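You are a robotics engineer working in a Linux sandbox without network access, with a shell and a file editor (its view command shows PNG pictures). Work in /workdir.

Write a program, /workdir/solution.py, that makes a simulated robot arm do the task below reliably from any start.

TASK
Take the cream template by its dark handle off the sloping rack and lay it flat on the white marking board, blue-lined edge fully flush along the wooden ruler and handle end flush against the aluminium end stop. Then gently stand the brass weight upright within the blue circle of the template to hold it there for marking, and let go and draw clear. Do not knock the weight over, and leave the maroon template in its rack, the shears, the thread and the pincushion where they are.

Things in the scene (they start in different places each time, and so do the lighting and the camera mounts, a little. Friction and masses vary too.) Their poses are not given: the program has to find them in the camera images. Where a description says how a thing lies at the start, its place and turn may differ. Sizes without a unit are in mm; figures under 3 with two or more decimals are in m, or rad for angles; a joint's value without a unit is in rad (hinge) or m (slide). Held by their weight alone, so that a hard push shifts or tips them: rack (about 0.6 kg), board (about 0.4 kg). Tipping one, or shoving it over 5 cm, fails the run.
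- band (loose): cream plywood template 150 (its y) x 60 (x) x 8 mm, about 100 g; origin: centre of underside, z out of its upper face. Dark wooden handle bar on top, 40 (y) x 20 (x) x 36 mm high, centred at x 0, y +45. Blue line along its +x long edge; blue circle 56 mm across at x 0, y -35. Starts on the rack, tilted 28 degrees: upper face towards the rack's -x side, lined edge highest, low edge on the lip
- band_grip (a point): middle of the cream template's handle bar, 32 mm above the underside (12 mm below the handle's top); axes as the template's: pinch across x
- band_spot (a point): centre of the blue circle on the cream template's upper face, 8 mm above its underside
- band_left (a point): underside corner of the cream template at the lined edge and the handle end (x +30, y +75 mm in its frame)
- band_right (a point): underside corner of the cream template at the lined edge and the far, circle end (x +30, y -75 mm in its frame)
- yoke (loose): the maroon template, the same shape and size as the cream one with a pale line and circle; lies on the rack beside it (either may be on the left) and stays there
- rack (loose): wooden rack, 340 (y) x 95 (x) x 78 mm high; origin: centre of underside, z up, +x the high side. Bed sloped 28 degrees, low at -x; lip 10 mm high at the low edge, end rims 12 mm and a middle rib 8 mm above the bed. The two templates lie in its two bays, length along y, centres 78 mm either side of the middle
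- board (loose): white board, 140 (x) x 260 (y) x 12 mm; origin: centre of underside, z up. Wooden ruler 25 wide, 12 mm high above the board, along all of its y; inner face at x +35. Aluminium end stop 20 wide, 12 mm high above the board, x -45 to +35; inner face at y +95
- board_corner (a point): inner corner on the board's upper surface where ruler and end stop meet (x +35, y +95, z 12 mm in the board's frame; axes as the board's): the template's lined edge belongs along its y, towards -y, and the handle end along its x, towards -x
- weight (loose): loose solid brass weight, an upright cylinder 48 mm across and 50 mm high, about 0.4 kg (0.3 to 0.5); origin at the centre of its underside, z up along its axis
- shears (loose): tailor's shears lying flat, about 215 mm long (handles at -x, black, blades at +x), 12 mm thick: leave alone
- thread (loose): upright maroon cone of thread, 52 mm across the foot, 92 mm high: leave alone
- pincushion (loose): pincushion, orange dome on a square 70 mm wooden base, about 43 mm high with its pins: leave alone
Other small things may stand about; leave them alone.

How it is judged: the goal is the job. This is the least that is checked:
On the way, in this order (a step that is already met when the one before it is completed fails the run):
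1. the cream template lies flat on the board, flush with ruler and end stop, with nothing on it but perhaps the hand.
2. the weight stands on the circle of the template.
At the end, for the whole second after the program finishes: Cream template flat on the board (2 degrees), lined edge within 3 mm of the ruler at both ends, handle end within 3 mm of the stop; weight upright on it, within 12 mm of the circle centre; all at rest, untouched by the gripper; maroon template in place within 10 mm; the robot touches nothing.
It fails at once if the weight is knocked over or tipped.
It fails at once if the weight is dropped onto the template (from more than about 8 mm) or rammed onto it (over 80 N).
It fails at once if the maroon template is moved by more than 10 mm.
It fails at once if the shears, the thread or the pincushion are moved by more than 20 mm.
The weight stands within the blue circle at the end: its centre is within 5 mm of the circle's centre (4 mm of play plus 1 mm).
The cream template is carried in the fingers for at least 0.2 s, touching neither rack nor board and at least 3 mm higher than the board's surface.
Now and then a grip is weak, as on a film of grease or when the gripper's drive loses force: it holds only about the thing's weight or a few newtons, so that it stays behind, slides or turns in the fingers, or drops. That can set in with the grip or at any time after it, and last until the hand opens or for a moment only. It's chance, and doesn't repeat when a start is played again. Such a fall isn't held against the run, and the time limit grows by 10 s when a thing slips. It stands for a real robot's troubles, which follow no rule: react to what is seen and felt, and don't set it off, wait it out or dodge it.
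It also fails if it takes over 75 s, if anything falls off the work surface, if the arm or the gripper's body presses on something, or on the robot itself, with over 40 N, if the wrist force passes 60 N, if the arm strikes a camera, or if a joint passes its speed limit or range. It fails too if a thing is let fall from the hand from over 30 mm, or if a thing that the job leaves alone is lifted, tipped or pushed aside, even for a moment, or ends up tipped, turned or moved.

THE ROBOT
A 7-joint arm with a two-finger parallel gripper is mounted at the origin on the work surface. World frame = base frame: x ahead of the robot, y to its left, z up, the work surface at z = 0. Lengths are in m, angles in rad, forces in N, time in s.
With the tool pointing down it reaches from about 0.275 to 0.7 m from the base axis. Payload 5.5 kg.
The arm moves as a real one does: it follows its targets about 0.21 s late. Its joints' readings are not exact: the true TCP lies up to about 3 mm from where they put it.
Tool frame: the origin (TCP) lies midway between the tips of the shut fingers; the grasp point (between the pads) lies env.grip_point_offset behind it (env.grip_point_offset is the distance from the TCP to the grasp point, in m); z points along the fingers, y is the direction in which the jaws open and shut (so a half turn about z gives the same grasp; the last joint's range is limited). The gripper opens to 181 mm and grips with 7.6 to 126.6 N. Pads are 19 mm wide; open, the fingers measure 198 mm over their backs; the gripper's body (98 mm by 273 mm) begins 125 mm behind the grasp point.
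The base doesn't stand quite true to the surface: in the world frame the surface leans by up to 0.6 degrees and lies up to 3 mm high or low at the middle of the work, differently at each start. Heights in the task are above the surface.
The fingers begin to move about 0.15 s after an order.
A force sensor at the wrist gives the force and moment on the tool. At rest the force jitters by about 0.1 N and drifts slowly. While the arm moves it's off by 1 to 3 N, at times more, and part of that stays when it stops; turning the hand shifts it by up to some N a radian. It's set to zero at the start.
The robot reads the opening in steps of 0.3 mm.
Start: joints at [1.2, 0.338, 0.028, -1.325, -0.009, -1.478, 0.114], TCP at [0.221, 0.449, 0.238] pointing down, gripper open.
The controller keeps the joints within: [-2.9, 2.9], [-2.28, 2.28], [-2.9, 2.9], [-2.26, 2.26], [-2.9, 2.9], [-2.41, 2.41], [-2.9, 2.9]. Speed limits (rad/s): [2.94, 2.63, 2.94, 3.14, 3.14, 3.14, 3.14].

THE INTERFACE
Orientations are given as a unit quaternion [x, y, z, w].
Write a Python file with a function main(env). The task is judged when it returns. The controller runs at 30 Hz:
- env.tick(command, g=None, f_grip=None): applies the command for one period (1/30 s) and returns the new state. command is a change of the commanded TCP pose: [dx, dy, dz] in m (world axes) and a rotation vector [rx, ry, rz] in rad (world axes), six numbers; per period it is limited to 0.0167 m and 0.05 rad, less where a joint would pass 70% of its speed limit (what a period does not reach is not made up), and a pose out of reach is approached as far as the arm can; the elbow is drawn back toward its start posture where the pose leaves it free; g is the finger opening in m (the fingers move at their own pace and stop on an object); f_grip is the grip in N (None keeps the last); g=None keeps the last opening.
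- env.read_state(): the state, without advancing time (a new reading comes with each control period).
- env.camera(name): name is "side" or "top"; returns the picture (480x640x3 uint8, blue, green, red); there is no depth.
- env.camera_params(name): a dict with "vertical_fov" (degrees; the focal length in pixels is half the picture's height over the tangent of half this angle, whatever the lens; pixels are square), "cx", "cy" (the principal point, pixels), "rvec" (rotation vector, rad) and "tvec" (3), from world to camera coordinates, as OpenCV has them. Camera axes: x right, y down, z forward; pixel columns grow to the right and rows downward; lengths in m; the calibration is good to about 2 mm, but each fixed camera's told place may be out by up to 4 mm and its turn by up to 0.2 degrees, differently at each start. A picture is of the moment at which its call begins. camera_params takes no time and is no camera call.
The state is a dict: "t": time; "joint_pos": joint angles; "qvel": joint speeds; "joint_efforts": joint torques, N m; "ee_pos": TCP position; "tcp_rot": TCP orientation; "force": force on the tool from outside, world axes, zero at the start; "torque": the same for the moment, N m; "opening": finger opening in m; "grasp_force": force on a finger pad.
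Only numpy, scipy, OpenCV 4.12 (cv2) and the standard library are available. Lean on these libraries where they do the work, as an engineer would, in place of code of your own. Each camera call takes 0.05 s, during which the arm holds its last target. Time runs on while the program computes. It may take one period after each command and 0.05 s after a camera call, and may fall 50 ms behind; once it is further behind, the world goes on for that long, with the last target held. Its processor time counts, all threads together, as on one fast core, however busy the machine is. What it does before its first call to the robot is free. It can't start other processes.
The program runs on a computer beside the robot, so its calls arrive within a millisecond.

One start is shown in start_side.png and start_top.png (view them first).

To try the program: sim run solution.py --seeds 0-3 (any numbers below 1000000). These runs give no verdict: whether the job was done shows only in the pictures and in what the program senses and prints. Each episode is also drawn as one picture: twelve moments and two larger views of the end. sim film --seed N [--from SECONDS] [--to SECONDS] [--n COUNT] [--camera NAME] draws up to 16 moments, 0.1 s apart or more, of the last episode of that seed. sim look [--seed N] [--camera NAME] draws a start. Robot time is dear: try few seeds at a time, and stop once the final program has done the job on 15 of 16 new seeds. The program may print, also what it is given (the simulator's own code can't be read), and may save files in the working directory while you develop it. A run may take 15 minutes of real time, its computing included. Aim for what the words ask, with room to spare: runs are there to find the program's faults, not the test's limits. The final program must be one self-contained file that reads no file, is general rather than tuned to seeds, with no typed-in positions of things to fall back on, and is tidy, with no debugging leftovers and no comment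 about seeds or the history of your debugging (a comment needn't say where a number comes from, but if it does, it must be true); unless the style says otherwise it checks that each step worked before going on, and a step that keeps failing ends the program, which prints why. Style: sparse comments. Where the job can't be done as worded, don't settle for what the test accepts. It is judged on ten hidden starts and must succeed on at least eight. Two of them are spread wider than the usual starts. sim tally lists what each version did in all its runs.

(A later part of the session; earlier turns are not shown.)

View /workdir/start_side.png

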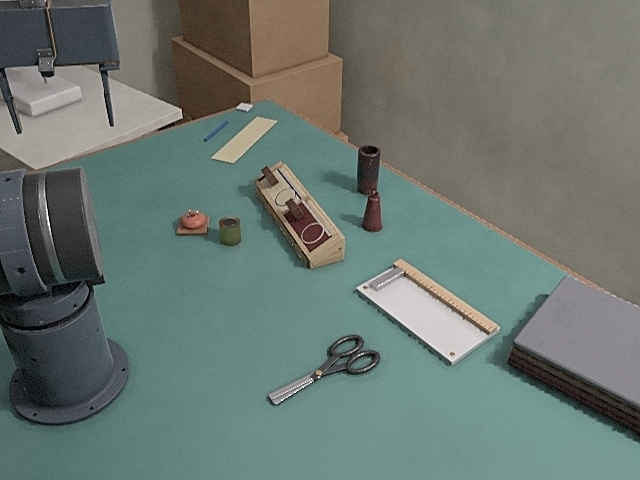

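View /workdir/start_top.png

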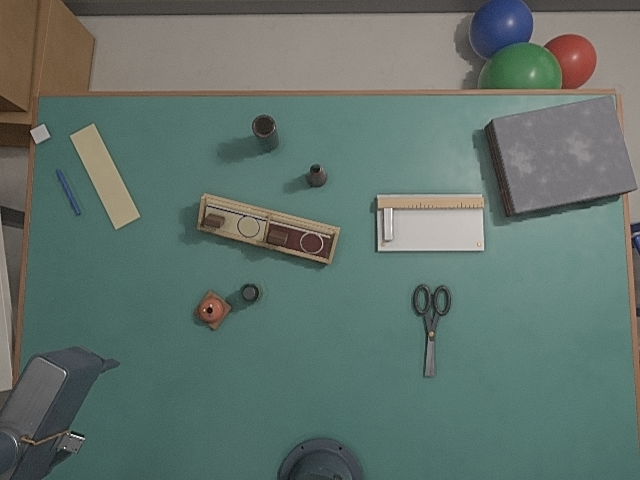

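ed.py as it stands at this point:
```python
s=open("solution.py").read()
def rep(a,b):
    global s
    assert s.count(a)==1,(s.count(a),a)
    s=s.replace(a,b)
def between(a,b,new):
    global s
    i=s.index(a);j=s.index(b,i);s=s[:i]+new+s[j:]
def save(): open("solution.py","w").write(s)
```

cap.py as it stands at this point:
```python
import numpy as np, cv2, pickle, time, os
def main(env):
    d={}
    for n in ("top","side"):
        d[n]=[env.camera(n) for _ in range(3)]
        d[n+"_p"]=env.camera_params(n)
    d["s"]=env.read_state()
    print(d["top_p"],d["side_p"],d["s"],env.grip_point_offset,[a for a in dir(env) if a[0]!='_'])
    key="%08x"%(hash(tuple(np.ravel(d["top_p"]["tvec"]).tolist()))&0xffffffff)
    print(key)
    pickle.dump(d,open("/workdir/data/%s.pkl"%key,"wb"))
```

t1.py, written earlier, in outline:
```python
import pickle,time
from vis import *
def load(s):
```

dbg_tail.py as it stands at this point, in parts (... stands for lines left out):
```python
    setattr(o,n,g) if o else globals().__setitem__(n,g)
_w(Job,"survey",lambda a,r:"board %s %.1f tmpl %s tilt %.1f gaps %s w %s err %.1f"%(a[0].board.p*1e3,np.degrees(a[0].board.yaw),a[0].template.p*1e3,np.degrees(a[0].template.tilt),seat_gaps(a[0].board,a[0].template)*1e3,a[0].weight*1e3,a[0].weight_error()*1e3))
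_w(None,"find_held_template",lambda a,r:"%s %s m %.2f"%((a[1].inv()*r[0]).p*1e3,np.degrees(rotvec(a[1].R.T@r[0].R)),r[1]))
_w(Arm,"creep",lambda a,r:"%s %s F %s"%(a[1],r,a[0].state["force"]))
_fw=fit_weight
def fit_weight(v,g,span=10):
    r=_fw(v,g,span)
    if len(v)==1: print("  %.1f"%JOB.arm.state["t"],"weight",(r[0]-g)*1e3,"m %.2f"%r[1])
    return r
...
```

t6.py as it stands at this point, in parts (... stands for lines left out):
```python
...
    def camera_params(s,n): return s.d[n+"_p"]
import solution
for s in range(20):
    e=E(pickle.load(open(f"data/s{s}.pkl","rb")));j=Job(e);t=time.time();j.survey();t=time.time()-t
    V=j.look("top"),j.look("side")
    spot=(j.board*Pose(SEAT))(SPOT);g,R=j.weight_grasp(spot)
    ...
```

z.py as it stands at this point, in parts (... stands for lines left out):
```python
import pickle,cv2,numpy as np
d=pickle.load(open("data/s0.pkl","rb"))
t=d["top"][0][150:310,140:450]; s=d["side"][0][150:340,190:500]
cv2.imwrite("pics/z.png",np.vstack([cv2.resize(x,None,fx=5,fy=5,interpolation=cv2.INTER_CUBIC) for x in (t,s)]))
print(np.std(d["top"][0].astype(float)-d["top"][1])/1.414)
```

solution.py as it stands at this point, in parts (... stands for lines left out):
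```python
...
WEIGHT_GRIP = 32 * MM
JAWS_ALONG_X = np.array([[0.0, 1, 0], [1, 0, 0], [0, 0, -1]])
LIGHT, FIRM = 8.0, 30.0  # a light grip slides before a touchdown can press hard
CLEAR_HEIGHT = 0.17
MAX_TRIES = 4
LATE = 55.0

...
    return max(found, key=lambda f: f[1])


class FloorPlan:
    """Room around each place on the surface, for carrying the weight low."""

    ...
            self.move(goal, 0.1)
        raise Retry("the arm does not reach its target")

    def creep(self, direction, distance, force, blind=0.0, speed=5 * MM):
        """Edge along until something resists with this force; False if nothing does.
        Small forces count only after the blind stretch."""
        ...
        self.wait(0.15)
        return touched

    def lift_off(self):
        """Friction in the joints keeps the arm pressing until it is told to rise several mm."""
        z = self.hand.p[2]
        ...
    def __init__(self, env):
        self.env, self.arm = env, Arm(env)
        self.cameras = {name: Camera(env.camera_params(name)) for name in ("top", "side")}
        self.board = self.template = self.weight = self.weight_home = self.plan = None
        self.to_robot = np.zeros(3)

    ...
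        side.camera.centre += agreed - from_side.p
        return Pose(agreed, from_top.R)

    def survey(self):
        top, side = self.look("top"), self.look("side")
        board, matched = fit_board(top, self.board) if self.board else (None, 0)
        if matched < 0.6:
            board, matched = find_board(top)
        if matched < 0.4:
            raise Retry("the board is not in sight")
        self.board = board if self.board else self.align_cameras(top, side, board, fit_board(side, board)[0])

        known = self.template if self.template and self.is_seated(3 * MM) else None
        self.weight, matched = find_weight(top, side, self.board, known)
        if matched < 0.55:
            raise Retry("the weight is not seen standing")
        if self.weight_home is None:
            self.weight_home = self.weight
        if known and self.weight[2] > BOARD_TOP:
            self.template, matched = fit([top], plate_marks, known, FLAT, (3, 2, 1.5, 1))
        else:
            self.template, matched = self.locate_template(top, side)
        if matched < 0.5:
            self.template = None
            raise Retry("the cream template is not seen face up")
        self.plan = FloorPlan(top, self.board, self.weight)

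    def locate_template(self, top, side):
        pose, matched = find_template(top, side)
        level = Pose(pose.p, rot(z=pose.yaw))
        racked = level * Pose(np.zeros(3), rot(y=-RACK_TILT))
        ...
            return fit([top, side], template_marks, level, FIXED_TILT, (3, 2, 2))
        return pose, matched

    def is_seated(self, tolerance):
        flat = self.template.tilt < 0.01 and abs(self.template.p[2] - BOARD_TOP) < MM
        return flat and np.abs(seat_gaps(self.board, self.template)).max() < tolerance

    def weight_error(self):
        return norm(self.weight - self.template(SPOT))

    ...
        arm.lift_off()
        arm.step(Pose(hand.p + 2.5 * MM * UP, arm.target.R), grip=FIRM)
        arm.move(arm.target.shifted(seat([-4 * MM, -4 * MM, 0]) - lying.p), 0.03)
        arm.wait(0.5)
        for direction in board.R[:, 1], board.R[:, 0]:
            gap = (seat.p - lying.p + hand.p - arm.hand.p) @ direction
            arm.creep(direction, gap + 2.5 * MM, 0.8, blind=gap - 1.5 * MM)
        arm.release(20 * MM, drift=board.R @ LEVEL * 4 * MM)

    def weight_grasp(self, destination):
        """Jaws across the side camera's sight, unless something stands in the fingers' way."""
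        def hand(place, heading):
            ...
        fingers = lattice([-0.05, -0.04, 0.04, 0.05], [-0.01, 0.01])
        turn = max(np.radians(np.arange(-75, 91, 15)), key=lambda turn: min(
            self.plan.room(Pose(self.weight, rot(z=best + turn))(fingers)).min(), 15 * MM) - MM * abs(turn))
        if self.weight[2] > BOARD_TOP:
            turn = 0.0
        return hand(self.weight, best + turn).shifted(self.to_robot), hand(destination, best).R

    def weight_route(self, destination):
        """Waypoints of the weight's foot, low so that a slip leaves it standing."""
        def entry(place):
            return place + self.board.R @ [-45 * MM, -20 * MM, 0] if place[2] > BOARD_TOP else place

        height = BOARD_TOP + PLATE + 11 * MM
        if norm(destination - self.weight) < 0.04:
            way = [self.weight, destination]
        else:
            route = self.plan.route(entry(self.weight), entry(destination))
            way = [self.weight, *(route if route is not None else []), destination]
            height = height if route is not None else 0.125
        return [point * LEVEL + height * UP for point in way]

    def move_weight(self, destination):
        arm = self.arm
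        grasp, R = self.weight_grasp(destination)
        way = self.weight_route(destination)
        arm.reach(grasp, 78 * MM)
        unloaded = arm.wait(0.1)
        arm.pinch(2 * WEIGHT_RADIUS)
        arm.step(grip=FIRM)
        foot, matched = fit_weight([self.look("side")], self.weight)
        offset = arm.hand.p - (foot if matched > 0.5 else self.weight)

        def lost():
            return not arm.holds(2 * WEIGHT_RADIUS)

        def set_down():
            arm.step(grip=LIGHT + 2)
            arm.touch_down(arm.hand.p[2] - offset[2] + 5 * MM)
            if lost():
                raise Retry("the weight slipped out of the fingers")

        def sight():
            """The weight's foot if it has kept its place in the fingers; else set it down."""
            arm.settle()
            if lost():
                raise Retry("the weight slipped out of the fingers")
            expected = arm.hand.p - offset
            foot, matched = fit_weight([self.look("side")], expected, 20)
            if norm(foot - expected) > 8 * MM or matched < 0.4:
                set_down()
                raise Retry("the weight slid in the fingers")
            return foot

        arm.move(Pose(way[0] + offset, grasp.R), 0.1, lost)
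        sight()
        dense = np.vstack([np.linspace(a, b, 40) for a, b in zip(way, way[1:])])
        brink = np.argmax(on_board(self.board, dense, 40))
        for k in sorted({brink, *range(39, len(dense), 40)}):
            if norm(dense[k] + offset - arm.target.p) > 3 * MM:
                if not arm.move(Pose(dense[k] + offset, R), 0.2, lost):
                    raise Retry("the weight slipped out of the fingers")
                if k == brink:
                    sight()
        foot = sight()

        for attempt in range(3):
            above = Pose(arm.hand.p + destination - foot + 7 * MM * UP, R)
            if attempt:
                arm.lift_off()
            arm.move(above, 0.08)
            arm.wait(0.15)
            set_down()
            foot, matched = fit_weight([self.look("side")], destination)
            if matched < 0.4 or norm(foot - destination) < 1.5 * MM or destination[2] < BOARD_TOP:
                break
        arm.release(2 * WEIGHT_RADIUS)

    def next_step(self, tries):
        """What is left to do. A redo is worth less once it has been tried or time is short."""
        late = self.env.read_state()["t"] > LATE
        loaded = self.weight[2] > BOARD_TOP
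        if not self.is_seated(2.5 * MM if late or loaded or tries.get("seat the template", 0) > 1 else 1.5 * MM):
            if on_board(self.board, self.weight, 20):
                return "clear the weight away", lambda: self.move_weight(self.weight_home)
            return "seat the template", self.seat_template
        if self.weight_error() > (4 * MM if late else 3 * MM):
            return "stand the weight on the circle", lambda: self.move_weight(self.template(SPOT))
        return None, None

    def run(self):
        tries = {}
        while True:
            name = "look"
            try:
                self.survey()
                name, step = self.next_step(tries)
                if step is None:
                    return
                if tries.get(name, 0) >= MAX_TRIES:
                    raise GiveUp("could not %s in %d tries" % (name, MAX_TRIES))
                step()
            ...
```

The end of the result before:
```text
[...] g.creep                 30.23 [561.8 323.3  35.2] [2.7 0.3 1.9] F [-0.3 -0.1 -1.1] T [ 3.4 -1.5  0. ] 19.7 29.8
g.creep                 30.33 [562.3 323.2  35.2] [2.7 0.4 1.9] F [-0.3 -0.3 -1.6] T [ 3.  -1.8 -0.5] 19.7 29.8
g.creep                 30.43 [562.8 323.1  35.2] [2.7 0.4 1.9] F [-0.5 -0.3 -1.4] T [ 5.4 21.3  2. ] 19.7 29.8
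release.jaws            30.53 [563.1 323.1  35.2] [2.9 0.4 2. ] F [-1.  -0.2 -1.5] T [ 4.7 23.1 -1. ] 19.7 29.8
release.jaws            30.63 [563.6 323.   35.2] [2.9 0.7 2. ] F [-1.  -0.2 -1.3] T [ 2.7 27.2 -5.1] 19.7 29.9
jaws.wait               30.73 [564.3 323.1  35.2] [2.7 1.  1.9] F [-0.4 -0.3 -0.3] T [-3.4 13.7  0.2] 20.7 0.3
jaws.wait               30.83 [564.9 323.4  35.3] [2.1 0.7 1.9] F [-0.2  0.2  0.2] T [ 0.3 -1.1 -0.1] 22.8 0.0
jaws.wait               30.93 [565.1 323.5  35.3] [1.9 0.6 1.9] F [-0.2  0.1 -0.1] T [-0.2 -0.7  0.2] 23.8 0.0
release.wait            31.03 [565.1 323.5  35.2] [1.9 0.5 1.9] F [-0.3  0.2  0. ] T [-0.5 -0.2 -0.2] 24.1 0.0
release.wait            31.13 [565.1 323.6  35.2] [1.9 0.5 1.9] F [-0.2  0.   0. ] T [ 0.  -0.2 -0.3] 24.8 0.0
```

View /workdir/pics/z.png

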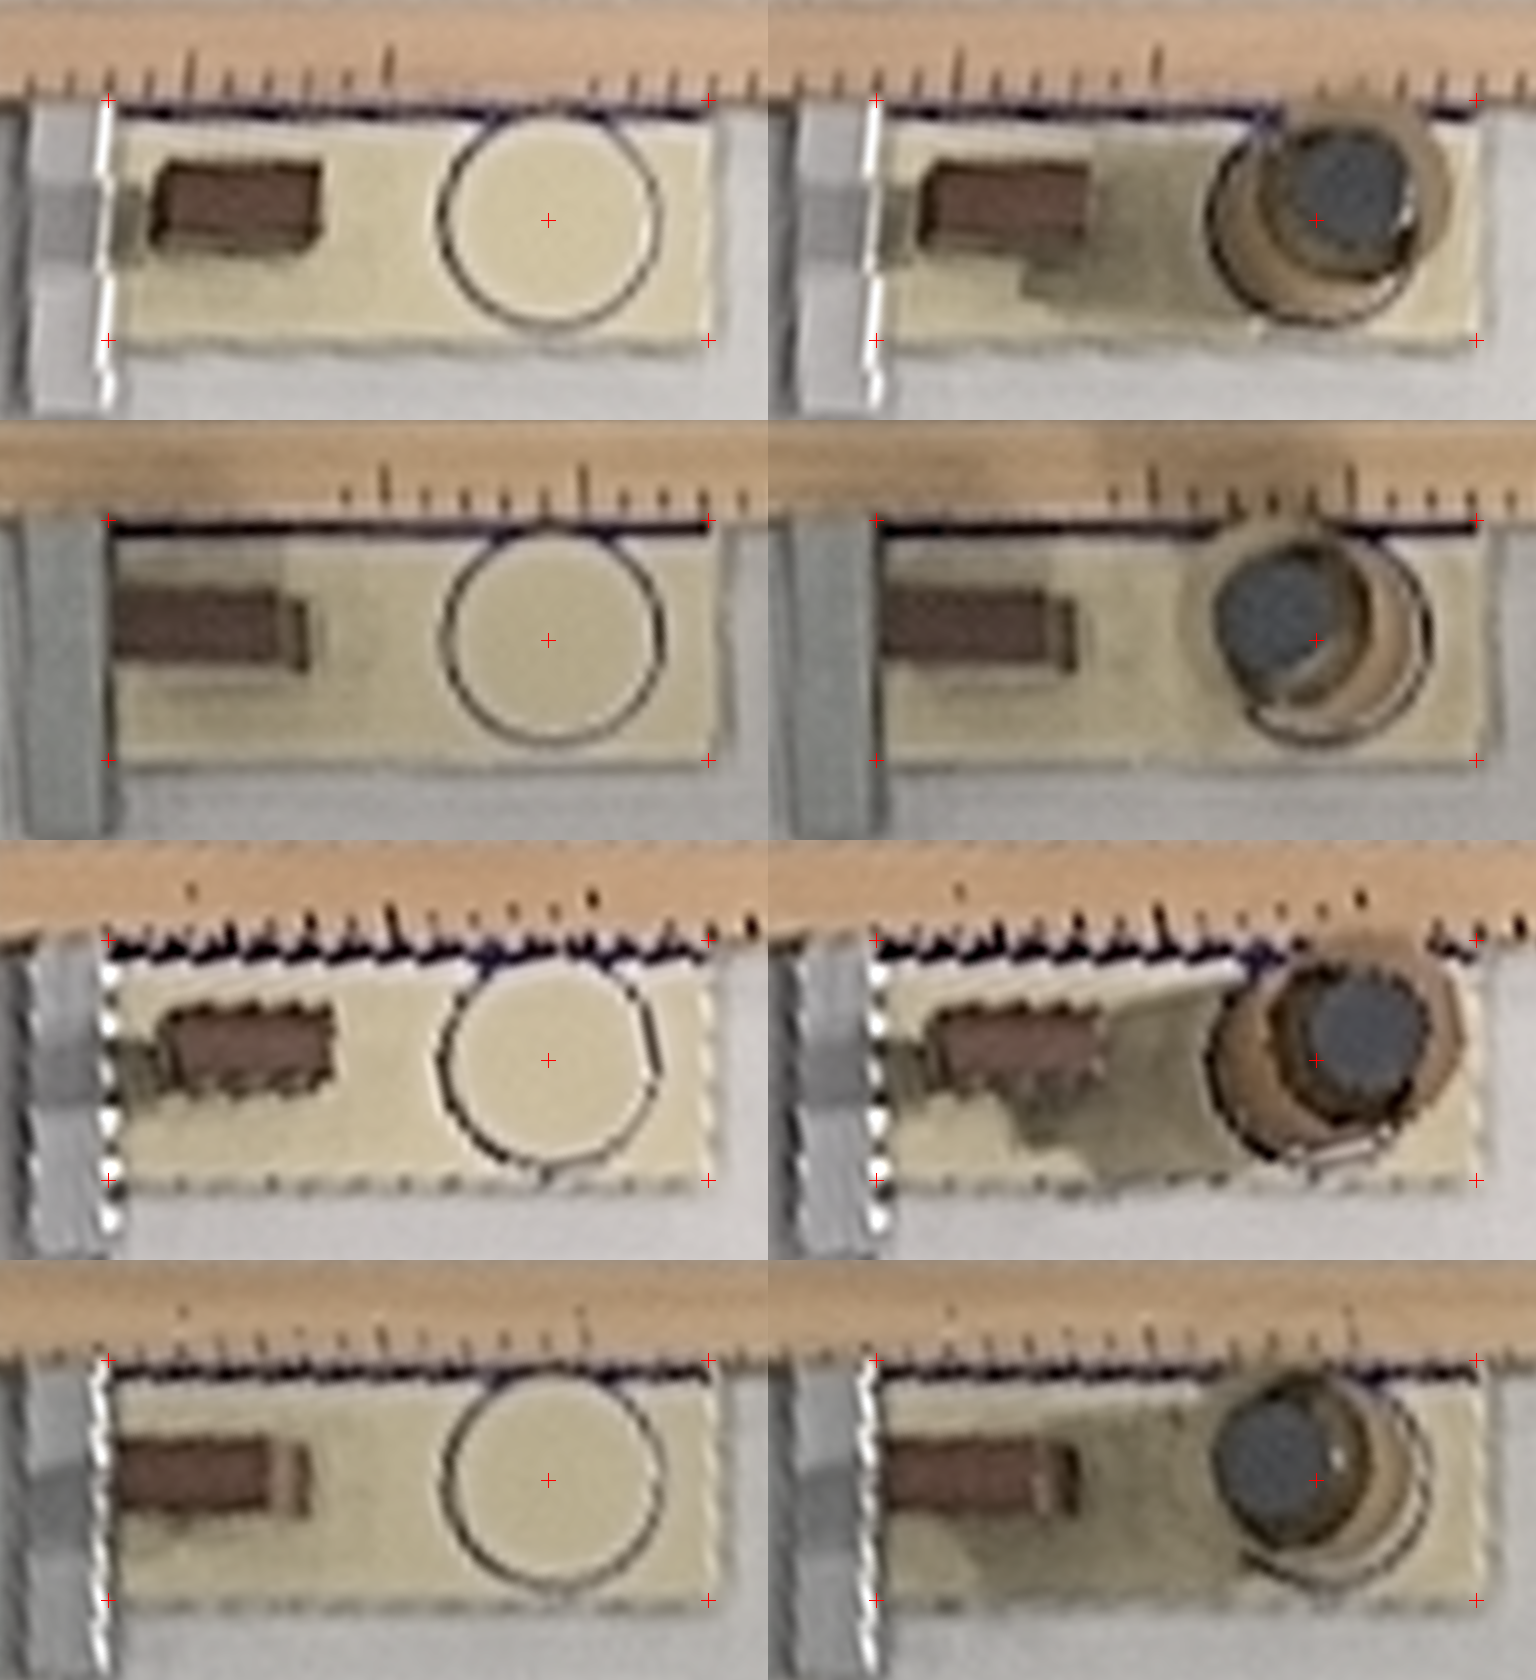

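```bash
cd /workdir; python3 - <<'E'
from ed import *
import ed
between("    def creep(","    def lift_off(",'''    def touch_down(self, distance, speed=5 * MM):
        """Creep down until something carries the load; False if nothing does."""
        floor, zero = self.hand.p[2] - distance, self.wait(0.1)[2]
        felt = 0
        for _ in range(round((distance + 5 * MM) / speed * RATE)):
            self.step(self.target.shifted(-UP * speed / RATE))
            felt += max(-felt, self.state["force"][2] - zero - 1.5)
            if felt > 1.5 or self.hand.p[2] < floor:
                break
        self.step(self.target.at_height(self.hand.p[2]))
        self.wait(0.15)
        return felt > 1.5

    def push_into_corner(self, axes, corner, speed=5 * MM):
        """Edge along both level axes until both walls push back, with the hand expected at corner.
        The board slides at about 1 N, which the moment shows far more cleanly than the force."""
        zero, furthest = self.state["torque"], np.full(2, -np.inf)
        for _ in range(4 * RATE):
            past = axes @ (self.hand.p - corner)
            furthest = np.maximum(furthest, past)
            push = axes @ np.cross(UP, zero - self.state["torque"]) / -WRIST_LEVER
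            felt = push.min() > max(0.25, 0.5 * push.max()) and past.min() > 0.5 * MM
            if (felt or past.min() > 3 * MM) and (furthest - past).max() < 0.2 * MM or push.max() > 8:
                break
            pace = 1 - 0.7 * ramp(past - past.min(), 0, 1.5 * MM)
            self.step(self.target.shifted(pace @ axes * speed / RATE))

''')
rep("CLEAR_HEIGHT = 0.17\n","WRIST_LEVER = 0.25  # from the force sensor to the template\nCLEAR_HEIGHT = 0.17\n")
between("        arm.wait(0.5)\n        for direction","    def weight_grasp",'''        arm.wait(0.4)
        arm.push_into_corner(board.R.T[:2], hand.p + seat.p - lying.p)
        arm.release(20 * MM, drift=board.R @ LEVEL * 2 * MM)

''')
between("def fit_weight(","class FloorPlan",'''def fit_weight(views, guess, span=8, heights=(0.0,), sigma=SHIFT):
    """The foot of the upright weight, sought within span mm of the guess and at these heights."""
    steps = np.arange(-span, span + 0.1, 1) * MM
    places = guess + lattice(steps, steps, heights)
    score = 0
    for view in views:
        for points, tangents, _ in weight_marks(view, Pose(guess)):
            uv, n = view.project(places[:, None] + points), 0.6 * view.across(guess + points, tangents)
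            score += np.sqrt(norm(sample(view.colour, uv + n) - sample(view.colour, uv - n))).sum(axis=1)
    pose, matched = fit(views, weight_marks, Pose(places[score.argmax()]), sigma, (1.5, 1.5, 1, 1))
    return pose.p, matched


def find_weight(top, side, board, template):
    """A yellowish body in the side picture under a dark, grey cap in both."""
    cells = area(4 * MM)
    cells[..., 2] = support_height(board, template, cells)
    brass = ramp(side.yellow / (side.lum + 20), 0.08, 0.2) * ramp(side.lum, 170, 135)
    score = side.at(cv2.blur(brass, (15, 11)), cells + 12 * MM * UP)
    for view, size in (top, (9, 9)), (side, (9, 5)):
        cap = ramp(np.abs(view.warm), 30, 12) * ramp(view.lum, 150, 100) * ramp(view.green, 32, 18)
        score = score * view.at(cv2.blur(cap, size), cells + WEIGHT_HEIGHT * UP)
    found = []
    for j, i in peaks(score, 3, 8):
        sigma = SHIFT if cells[i, j, 2] else SHIFT + [0, 0, 3 * MM, 0, 0, 0]  # the surface leans
        found.append((*fit_weight([top, side], cells[i, j], 10, sigma=sigma), score[i, j]))
    return max(found, key=lambda f: (f[1] - 0.4) * f[2])[:2]


''')
between("    def survey(self):","    def locate_template",'''    def survey(self):
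        top, side = self.look("top"), self.look("side")
        board, matched = find_board(top)
        if matched < 0.4:
            raise Retry("the board is not in sight")
        if self.board is None:
            board = self.align_cameras(top, side, board, fit_board(side, board)[0])
        laid = board * self.board.inv() * self.template if self.template and self.is_laid() else None
        self.board, self.template = board, laid

        self.weight, matched = find_weight(top, side, board, laid)
        if matched < 0.55:
            raise Retry("the weight is not seen standing")
        if self.weight_home is None:
            self.weight_home = self.weight
        if laid and self.weight[2] > BOARD_TOP + MM:
            plate, matched = fit([top], plate_marks, laid * self.plate_bias, FLAT, (3, 2, 1.5, 1))
            template = plate * self.plate_bias.inv()
        else:
            template, matched = self.locate_template(top, side)
            self.plate_bias = template.inv() * fit([top], plate_marks, template, FLAT, (2, 1.5, 1))[0]
        if matched < 0.5:
            raise Retry("the cream template is not seen face up")
        self.template, self.plan = template, FloorPlan(top, board, self.weight)

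''')
rep("self.weight_home = self.plan = None","self.weight_home = self.plate_bias = self.plan = None")
between("    def is_seated(","    def weight_error",'''    def is_laid(self):
        return self.template.tilt < 0.01 and abs(self.template.p[2] - BOARD_TOP) < 0.1 * MM

    def is_seated(self, tolerance):
        return self.is_laid() and np.abs(seat_gaps(self.board, self.template)).max() < tolerance

''')
between("    def weight_route(","    def next_step",'''    def weight_route(self, destination):
        """Waypoints of the weight's foot, low so that a slip leaves it standing, each with
        whether to look at it there. It is looked at before it crosses the board's edge."""
        def entry(place):
            return place + self.board.R @ [-45 * MM, -20 * MM, 0] if place[2] > BOARD_TOP + MM else place

        low = (BOARD_TOP + PLATE + 11 * MM) * UP
        start, end = self.weight * LEVEL, destination * LEVEL
        if on_board(self.board, start) and on_board(self.board, end):
            return [(start + low, True), (end + low, True)]
        corners = self.plan.route(entry(self.weight), entry(destination))
        if corners is None:
            return [(start + low, True), (start + 0.125 * UP, False), (end + 0.125 * UP, False), (end + low, True)]
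        way = [(start + low, True)]
        for corner in [*corners, end]:
            leg = np.linspace(way[-1][0], corner + low, 50)
            near = on_board(self.board, leg, 40)
            if near.any() and not near[0]:
                way.append((leg[near.argmax()], True))
            if norm(leg[-1] - way[-1][0]) > 8 * MM:
                way.append((leg[-1], False))
        return way[:-1] + [(end + low, True)]

    def check_weight_held(self):
        if not self.arm.holds(2 * WEIGHT_RADIUS):
            raise Retry("the weight slipped out of the fingers")

    def set_weight_down(self, distance):
        self.arm.step(grip=LIGHT + 2)
        self.arm.touch_down(distance)
        self.check_weight_held()

    def see_held_weight(self, offset):
        """The weight's foot, which should lie offset from the hand. If it has slid, set it down."""
        arm = self.arm
        arm.settle()
        self.check_weight_held()
        side, expected = self.look("side"), arm.hand.p - offset
        foot, matched = fit_weight([side], expected, 3, np.arange(-34, 3) * MM)
        if matched > 0.5 and foot[2] < expected[2] - 7 * MM:
            drop = foot[2] - support_height(self.board, self.template, foot)
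            arm.step(grip=LIGHT + 2)
            arm.move(arm.target.shifted(-max(drop - 7 * MM, 0) * UP), 0.08)
            self.set_weight_down(min(drop, 7 * MM) + 5 * MM)
            raise Retry("the weight slid in the fingers")
        foot, matched = fit_weight([side], expected, 6)
        return foot if matched > 0.5 else expected

    def carry_weight(self, goal, offset):
        """Stop for a look whenever the load or the grip fades."""
        arm = self.arm
        load, recent = arm.state["force"][2], []

        def doubt():
            recent.append(arm.state["force"][2] - load > 2.3 or arm.state["grasp_force"] < FIRM / 2)
            return sum(recent[-3:]) == 3 or not arm.holds(2 * WEIGHT_RADIUS)

        if not arm.move(goal, 0.2, doubt):
            if arm.hand.p[2] < 0.1:
                self.see_held_weight(offset)
            arm.move(goal, 0.15, lambda: not arm.holds(2 * WEIGHT_RADIUS))
        self.check_weight_held()

    def move_weight(self, destination):
        arm = self.arm
        grasp, R = self.weight_grasp(destination)
        way = self.weight_route(destination)
        arm.reach(grasp, 78 * MM)
        arm.pinch(2 * WEIGHT_RADIUS)
        arm.step(grip=FIRM)
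        foot, matched = fit_weight([self.look("side")], self.weight, 10)
        offset = arm.hand.p - (foot if matched > 0.5 else self.weight)
        arm.move(arm.target.at_height(way[0][0][2] + offset[2]), 0.1)
        foot = self.see_held_weight(offset)
        for point, look in way[1:]:
            self.carry_weight(Pose(point + offset, R), offset)
            if look:
                foot = self.see_held_weight(offset)

        for attempt in range(3):
            above = Pose(arm.hand.p + destination - foot + 7 * MM * UP, R)
            if attempt:
                arm.lift_off()
            arm.move(above, 0.08)
            arm.wait(0.15)
            self.set_weight_down(14 * MM)
            foot, matched = fit_weight([self.look("side")], destination)
            if matched < 0.5 or norm(foot - destination) < 1.7 * MM or not on_board(self.board, destination):
                break
        arm.release(2 * WEIGHT_RADIUS)

''')
rep("        if self.weight[2] > BOARD_TOP:\n            turn = 0.0","        if on_board(self.board, self.weight):\n            turn = 0.0")
rep("loaded = self.weight[2] > BOARD_TOP\n","loaded = self.weight[2] > BOARD_TOP + MM\n")
rep("np.cross(UP, zero - self.state[\"torque\"]) / -WRIST_LEVER","np.cross(self.state[\"torque\"] - zero, UP) / WRIST_LEVER")
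ed.save()
s=open("dbg_tail.py").read()
s=s.replace('''_w(Arm,"creep",lambda a,r:"%s %s F %s"%(a[1],r,a[0].state["force"]))''','''_w(Arm,"touch_down",lambda a,r:"%s F %s"%(r,a[0].state["force"]))
_w(Arm,"push_into_corner",lambda a,r:"past %s"%(a[1]@(a[0].hand.p-a[2])*1e3))''').replace("def fit_weight(v,g,span=10):\n    r=_fw(v,g,span)","def fit_weight(v,g,*a,**k):\n    r=_fw(v,g,*a,**k)")
open("dbg_tail.py","w").write(s)
import numpy as np
# sign check: wall pushes back along -y at 0.25 m below the sensor
tau=np.cross([0,0,-.25],[0,-1,0]);print(tau,np.cross(tau,[0,0,1])/.25)
tau=np.cross([0,0,-.25],[-1,0,0]);print(tau,np.cross(tau,[0,0,1])/.25)
E
sim run cap.py --seeds 20-59 | grep -E "^seed|^    [0-9a-f]{8}$" | paste - - | awk '{print $2,$NF}' | tr -d : > map2.txt; while read s k; do mv data/$k.pkl data/s$s.pkl; done < map2.txt
cat > t6.py <<'E'
import pickle,time,numpy as np
from solution import *
import solution
from t1 import crop
np.set_printoptions(precision=1,suppress=True,linewidth=200)
class E:
    grip_point_offset=.0115
    def __init__(s,d): s.d=d
    def read_state(s): return s.d["s"]
    def camera(s,n): return s.d[n][0]
    def camera_params(s,n): return s.d[n+"_p"]
pk=peaks;S=[]
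def peaks2(sc,c,r):
    L=list(pk(sc,c,r));S.append([round(float(sc[i,j]),2) for j,i in L]);return L
solution.peaks=peaks2
ims=[]
for s in range(60):
    e=E(pickle.load(open(f"data/s{s}.pkl","rb")));j=Job(e);t=time.time();S.clear()
    try:j.survey()
    except Retry as x: print(s,"FAIL",x);continue
    t=time.time()-t
    V=j.look("top"),j.look("side")
    spot=(j.board*Pose(SEAT))(SPOT);g,R=j.weight_grasp(spot);way=j.weight_route(spot)
    grip=easier_grip(Pose(HANDLE_GRIP,JAWS_ALONG_X),j.template,j.board*Pose(SEAT))
    print(s,"%.2f"%t,j.template.p*1e3,np.degrees([j.template.yaw,j.template.tilt]),"%.2f %.2f"%(j.locate_template(*V)[1],find_weight(*V,j.board,None)[1]),S[:2],j.weight*1e3,"turn %.0f"%np.degrees(rotvec(g.R@R.T)[2]),len(way),max(p[2] for p,l in way),"r %.2f"%norm(spot),np.degrees([wrist_turn(x*grip) for x in(j.template,j.board*Pose(SEAT))]).round())
    im=e.camera("top").copy();cv2.polylines(im,[V[0].project(np.array([p for p,l in way])).astype(np.int32)],False,(0,0,255));
    for p in V[0].project(j.template(np.vstack([RING,LINE]))).astype(int): im[p[1],p[0]]=(0,255,0)
    ims.append(im[130:370,130:510])
cv2.imwrite("pics/z.png",np.vstack([np.hstack(ims[i:i+5]) for i in range(20,60,5)]))
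E
python3 t6.py
```

View /workdir/pics/z.png

```text
[-0.25 -0.   -0.  ] [0. 1. 0.]
[0.   0.25 0.  ] [1. 0. 0.]
0 0.61 [605.9 274.3  46.8] [15.1 28. ] 0.96 0.96 [[1.0, 0.14, 0.13], [0.38, 0.18, 0.15, 0.14]] [ 484.5 -142.5    1.6] turn 0 4 0.031 r 0.68 [-103.  -75.]
1 0.62 [ 632.9 -192.4   44. ] [ 0.1 28. ] 0.78 0.92 [[1.0, 0.08, 0.08], [0.29, 0.16, 0.11, 0.11]] [ 501.5 -143.4    2.3] turn 0 4 0.031 r 0.60 [104.  56.]
2 0.56 [624.1 174.8  47. ] [-1. 28.] 0.97 0.86 [[1.0, 0.08, 0.07], [0.36, 0.18, 0.12, 0.12]] [482.3 -34.8   1.9] turn 0 5 0.031 r 0.62 [69. 99.]
3 0.62 [592.5 -71.6  45.8] [20.8 28. ] 0.84 0.88 [[1.0, 0.12, 0.09], [0.34, 0.18, 0.16, 0.16]] [411.9 101.7   0.8] turn 0 4 0.031 r 0.60 [115.  52.]
4 0.60 [ 505.1 -141.5   45.6] [-13.4  28. ] 0.91 0.90 [[1.0, 0.19, 0.15], [0.36, 0.19, 0.16, 0.16]] [408.8 127.7   1. ] turn 0 4 0.031 r 0.64 [88. 64.]
5 0.63 [572.8 285.7  48.2] [15.6 28. ] 0.88 0.86 [[0.98, 0.06, 0.06], [0.37, 0.18, 0.13, 0.13]] [430.  -94.1   1.1] turn 0 4 0.031 r 0.69 [-105.  -70.]
6 0.63 [ 581.6 -103.6   42.3] [-7.4 28. ] 0.96 0.79 [[0.99, 0.15, 0.11], [0.35, 0.18, 0.14, 0.14]] [451.1  60.5  -0.7] turn 0 4 0.031 r 0.56 [89. 49.]
7 0.62 [ 587.2 -115.3   41.9] [-19.  28.] 0.98 0.84 [[0.99, 0.15, 0.07], [0.37, 0.18, 0.16, 0.15]] [442.8 -16.2  -1.2] turn 0 4 0.031 r 0.58 [78. 63.]
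8 0.56 [520.8 176.4  42.8] [-6.6 28. ] 0.97 0.82 [[1.0, 0.2, 0.11], [0.36, 0.18, 0.15, 0.14]] [412.3 134.6  -1. ] turn 0 5 0.031 r 0.69 [ 60. 116.]
9 0.59 [ 587.2 -242.    46.2] [-10.9  28. ] 0.97 0.78 [[1.0, 0.06, 0.05], [0.35, 0.17, 0.15, 0.15]] [433.1 -47.9   1.6] turn 0 4 0.031 r 0.64 [98. 71.]
10 0.59 [ 512.8 -315.4   41.8] [-22.3  28. ] 0.90 0.93 [[0.99, 0.1, 0.06], [0.36, 0.18, 0.16, 0.13]] [437.6  18.9   0. ] turn 0 4 0.031 r 0.62 [95. 62.]
11 0.61 [460.5   2.5  43.1] [-36.9  28. ] 0.97 0.89 [[1.0, 0.09, 0.07], [0.37, 0.18, 0.15, 0.15]] [414.5 182.1  -0.4] turn 0 5 0.031 r 0.63 [48. 98.]
12 0.65 [ 574.3 -188.    48.4] [-33.7  28. ] 0.90 0.85 [[0.99, 0.13, 0.1], [0.34, 0.19, 0.18, 0.16]] [466.5  56.3   1.3] turn 0 4 0.031 r 0.57 [70. 51.]
13 0.63 [ 519.2 -296.1   42.7] [-12.4  28. ] 0.98 0.90 [[1.0, 0.08, 0.07], [0.35, 0.19, 0.16, 0.14]] [433.9 -66.4  -0.1] turn 0 4 0.031 r 0.54 [104.  56.]
14 0.58 [681.2 -43.9  46.1] [-1.9 28. ] 0.97 0.87 [[1.0, 0.28, 0.27], [0.36, 0.18, 0.16, 0.13]] [466.5  52.1   1.3] turn 0 4 0.031 r 0.62 [88. 67.]
15 0.55 [551.8 103.8  45.4] [-10.7  28. ] 0.97 0.86 [[0.99, 0.14, 0.12], [0.35, 0.17, 0.14, 0.14]] [414.2 126.    1.8] turn 0 6 0.031 r 0.60 [ 64. 105.]
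16 0.60 [ 551.1 -375.8   45. ] [-23.1  28. ] 0.98 0.94 [[0.99, 0.08, 0.07], [0.34, 0.18, 0.17, 0.15]] [ 484.5 -110.    -0.5] turn 0 4 0.031 r 0.59 [98. 80.]
17 0.60 [537.1 245.6  47.1] [ 3.2 28. ] 0.95 0.88 [[1.0, 0.2, 0.14], [0.33, 0.18, 0.14, 0.13]] [419.3  -0.8   1.5] turn 0 5 0.031 r 0.55 [64. 98.]
18 0.60 [556.3 155.8  46.6] [ 8.5 28. ] 0.95 0.80 [[1.0, 0.14, 0.1], [0.34, 0.17, 0.16, 0.13]] [445.5   9.6   1.7] turn 0 5 0.031 r 0.56 [78. 96.]
19 0.60 [ 537.9 -248.7   41.8] [-7.4 28. ] 0.99 0.92 [[1.0, 0.12, 0.05], [0.37, 0.18, 0.14, 0.13]] [425.2 -83.   -1.4] turn 0 4 0.031 r 0.59 [104.  60.]
20 0.60 [544.  -48.1  45.9] [-11.9  28. ] 0.95 0.91 [[1.0, 0.3, 0.13], [0.37, 0.19, 0.14, 0.14]] [426.7 -75.3   1.6] turn 0 5 0.031 r 0.63 [79. 74.]
21 0.58 [ 433.1 -376.3   49.3] [-34.7  28. ] 0.98 0.92 [[1.0, 0.12, 0.12], [0.38, 0.18, 0.13, 0.13]] [428.1 -76.    2.7] turn 0 4 0.031 r 0.59 [92. 86.]
22 0.62 [ 609.7 -245.8   46.2] [-9.3 28. ] 0.97 0.85 [[0.99, 0.12, 0.11], [0.4, 0.18, 0.13, 0.13]] [464.8  17.9   1.2] turn 0 4 0.031 r 0.66 [99. 75.]
23 0.61 [567.4 157.3  40.1] [-19.1  28. ] 0.97 0.90 [[1.0, 0.19, 0.11], [0.4, 0.19, 0.15, 0.14]] [404.3 147.5  -4.2] turn 0 4 0.031 r 0.63 [51. 99.]
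24 0.59 [ 542.1 -135.9   42.7] [-9.8 28. ] 0.97 0.87 [[1.0, 0.37, 0.14], [0.36, 0.19, 0.14, 0.14]] [400.2 135.6  -0.6] turn 0 4 0.031 r 0.61 [90. 64.]
25 0.60 [577.6 322.2  45.8] [19.2 28. ] 0.97 0.86 [[0.98, 0.11, 0.08], [0.33, 0.17, 0.13, 0.13]] [521.3  21.8   1. ] turn 0 6 0.031 r 0.64 [-104.  -73.]
26 0.63 [615.7  86.9  42.4] [-7.7 28. ] 0.98 0.83 [[1.0, 0.08, 0.06], [0.36, 0.18, 0.14, 0.13]] [473.4 -39.   -0.6] turn 0 6 0.031 r 0.60 [ 70. 104.]
27 0.69 [598.2 -87.4  41.7] [-25.3  28. ] 0.92 0.90 [[0.97, 0.17, 0.1], [0.38, 0.17, 0.15, 0.13]] [433.8 179.8  -0.5] turn 30 4 0.031 r 0.62 [69. 55.]
28 0.60 [633.2 -17.   44.2] [24.4 28. ] 0.94 0.88 [[1.0, 0.15, 0.09], [0.37, 0.18, 0.16, 0.14]] [478.6  42.3  -0.1] turn 0 4 0.031 r 0.59 [113.  57.]
29 0.60 [611.6 176.5  42.2] [12. 28.] 0.96 0.93 [[1.0, 0.11, 0.06], [0.37, 0.19, 0.14, 0.13]] [496.2 -82.1   0.3] turn 0 4 0.031 r 0.67 [82. 96.]
30 0.59 [474.8 320.5  41.5] [30.2 28. ] 0.94 0.88 [[0.99, 0.1, 0.05], [0.35, 0.18, 0.15, 0.14]] [461.3  42.9  -1.2] turn 0 4 0.031 r 0.63 [82. 92.]
31 0.62 [ 570.  -201.6   43.9] [-0.8 28. ] 0.98 0.91 [[1.0, 0.24, 0.13], [0.34, 0.17, 0.12, 0.12]] [ 465.5 -128.7   -0.5] turn 0 5 0.031 r 0.63 [105.  52.]
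32 0.60 [535.8 -27.4  45. ] [16. 28.] 0.94 0.84 [[1.0, 0.2, 0.17], [0.37, 0.19, 0.15, 0.14]] [432.7 -61.4   0.5] turn 0 5 0.031 r 0.64 [105.  61.]
33 0.61 [450.6 352.7  42.1] [33. 28.] 0.95 0.87 [[1.0, 0.23, 0.11], [0.38, 0.19, 0.19, 0.18]] [449.   27.6  -0.1] turn 0 5 0.031 r 0.62 [-99. -79.]
34 0.63 [508.5  64.9  46.3] [19.4 28. ] 0.96 0.91 [[1.0, 0.26, 0.2], [0.38, 0.19, 0.14, 0.14]] [ 451.6 -191.6    1.7] turn 0 4 0.031 r 0.69 [-82. -69.]
35 0.63 [509.1 -13.   46.2] [-4.7 28. ] 0.93 0.67 [[1.0, 0.23, 0.19], [0.35, 0.17, 0.16, 0.15]] [416.2 135.4   0.8] turn 0 6 0.031 r 0.69 [82. 88.]
36 0.60 [502.7 252.7  41.8] [ 7.5 28. ] 0.93 0.90 [[1.0, 0.16, 0.12], [0.37, 0.19, 0.16, 0.15]] [417.6   7.1   0.2] turn 0 5 0.031 r 0.62 [-114.  -60.]
37 0.61 [575.6 -41.8  47.3] [-3.1 28. ] 0.96 0.71 [[0.99, 0.13, 0.09], [0.37, 0.21, 0.18, 0.14]] [ 402.1 -160.7   -0.2] turn 0 4 0.031 r 0.60 [87. 45.]
38 0.61 [681.7 -96.5  47.2] [-7.5 28. ] 0.96 0.92 [[0.99, 0.1, 0.09], [0.35, 0.18, 0.13, 0.13]] [527.2  21.8   1.9] turn 0 4 0.031 r 0.62 [87. 60.]
39 0.57 [ 462.5 -324.8   41.4] [-20.6  28. ] 0.92 0.87 [[0.99, 0.08, 0.08], [0.39, 0.18, 0.15, 0.14]] [423.   61.2  -0.1] turn 0 4 0.031 r 0.58 [101.  49.]
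40 0.58 [ 643.3 -108.9   43.7] [-0.3 28. ] 0.89 0.90 [[0.99, 0.13, 0.1], [0.39, 0.18, 0.14, 0.13]] [ 508.8 -201.8   -0.9] turn 0 4 0.031 r 0.55 [96. 54.]
41 0.62 [557.6  71.2  41.2] [-8.4 28. ] 0.98 0.87 [[1.0, 0.13, 0.12], [0.36, 0.18, 0.15, 0.14]] [430.5 -37.7  -2.2] turn 0 4 0.031 r 0.72 [ 70. 107.]
42 0.60 [618.  115.5  46.5] [-5.1 28. ] 0.97 0.70 [[1.0, 0.29, 0.14], [0.34, 0.18, 0.13, 0.12]] [401.2 161.    1.2] turn 0 5 0.031 r 0.53 [-110.  -69.]
43 0.75 [558.  225.6  44.2] [ 0.9 28. ] 0.83 0.90 [[1.0, 0.15, 0.13], [0.38, 0.19, 0.14, 0.14]] [455.3 -26.6  -0.2] turn 0 4 0.031 r 0.62 [65. 99.]
44 0.58 [650.3 168.9  43. ] [ 2.4 28. ] 0.98 0.83 [[0.99, 0.11, 0.08], [0.37, 0.17, 0.13, 0.12]] [541.8 112.9  -1. ] turn 0 6 0.031 r 0.56 [74. 89.]
45 0.56 [ 526.2 -237.    44.1] [-25.9  28. ] 0.94 0.81 [[1.0, 0.18, 0.16], [0.37, 0.17, 0.15, 0.13]] [ 465.3 -109.    -0.1] turn 0 4 0.031 r 0.59 [84. 54.]
46 0.58 [632.  195.2  42.5] [16.1 28. ] 0.97 0.84 [[0.99, 0.14, 0.08], [0.34, 0.23, 0.2, 0.14]] [517.1 -47.7  -0.8] turn 0 5 0.031 r 0.72 [-95. -68.]
47 0.61 [595.1 143.7  41.6] [-36.1  28. ] 0.87 0.85 [[0.96, 0.17, 0.11], [0.36, 0.17, 0.15, 0.14]] [399.4 201.7  -1.1] turn 0 6 0.031 r 0.68 [ 37. 109.]
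48 0.62 [522.  291.8  39.9] [-3.5 28. ] 0.87 0.80 [[0.99, 0.17, 0.12], [0.34, 0.18, 0.14, 0.14]] [402.6 203.2  -2.2] turn 15 5 0.031 r 0.61 [53. 93.]
49 0.61 [654.  -55.4  43.3] [15. 28.] 0.97 0.92 [[1.0, 0.21, 0.21], [0.36, 0.18, 0.15, 0.15]] [542.9 -59.1  -0.6] turn 0 5 0.031 r 0.52 [107.  65.]
50 0.60 [516.7 243.   45.7] [26.4 28. ] 0.83 0.88 [[1.0, 0.13, 0.07], [0.39, 0.2, 0.16, 0.15]] [ 518.5 -228.1    1.1] turn 0 4 0.031 r 0.73 [-93. -70.]
51 0.59 [ 529.3 -358.5   48.1] [-12.3  36.3] 0.77 0.88 [[0.97, 0.12, 0.08], [0.35, 0.17, 0.17, 0.13]] [474.4 220.8  -1.6] turn 0 4 0.031 r 0.62 [ -71. -103.]
52 0.58 [630.5 133.8  45.8] [ 9.5 28. ] 0.98 0.92 [[1.0, 0.19, 0.07], [0.38, 0.19, 0.15, 0.13]] [501.8 -38.8   1.2] turn 0 6 0.031 r 0.60 [-96. -68.]
53 0.59 [ 601.4 -218.2   43.2] [15.7 28. ] 0.98 0.95 [[1.0, 0.17, 0.06], [0.34, 0.17, 0.14, 0.13]] [ 434.3 -103.8    0.4] turn 0 4 0.031 r 0.56 [ -57. -120.]
54 0.59 [605.5  25.4  44.3] [18.2 28. ] 0.97 0.89 [[1.0, 0.25, 0.19], [0.34, 0.18, 0.16, 0.14]] [ 420.7 -210.3    1. ] turn 0 4 0.031 r 0.66 [-78. -67.]
55 0.59 [ 524.1 -125.7   44.1] [-15.3  28. ] 0.93 0.91 [[0.98, 0.24, 0.2], [0.34, 0.19, 0.18, 0.14]] [425.   32.2   0.5] turn 0 4 0.031 r 0.56 [84. 78.]
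56 0.60 [545.6   4.3  46.4] [13.4 28. ] 0.98 0.91 [[1.0, 0.15, 0.09], [0.35, 0.18, 0.17, 0.14]] [ 420.8 -126.6    3.3] turn 0 5 0.031 r 0.59 [99. 48.]
57 0.60 [ 621.8 -231.    42. ] [-1.2 28. ] 0.94 0.87 [[1.0, 0.22, 0.14], [0.36, 0.15, 0.15, 0.15]] [429.2 121.1  -1.8] turn 0 4 0.031 r 0.62 [106.  52.]
58 0.64 [602.4 -27.6  40.3] [ 1.6 28. ] 0.98 0.87 [[0.99, 0.32, 0.09], [0.35, 0.18, 0.15, 0.14]] [497.6 -98.8  -3.1] turn 0 4 0.031 r 0.60 [90. 46.]
59 0.59 [569.6 226.7  41.5] [18.1 28. ] 0.98 0.93 [[1.0, 0.19, 0.12], [0.37, 0.18, 0.15, 0.13]] [ 411.8 -147.    -0.4] turn 0 4 0.031 r 0.70 [-98. -81.]
```

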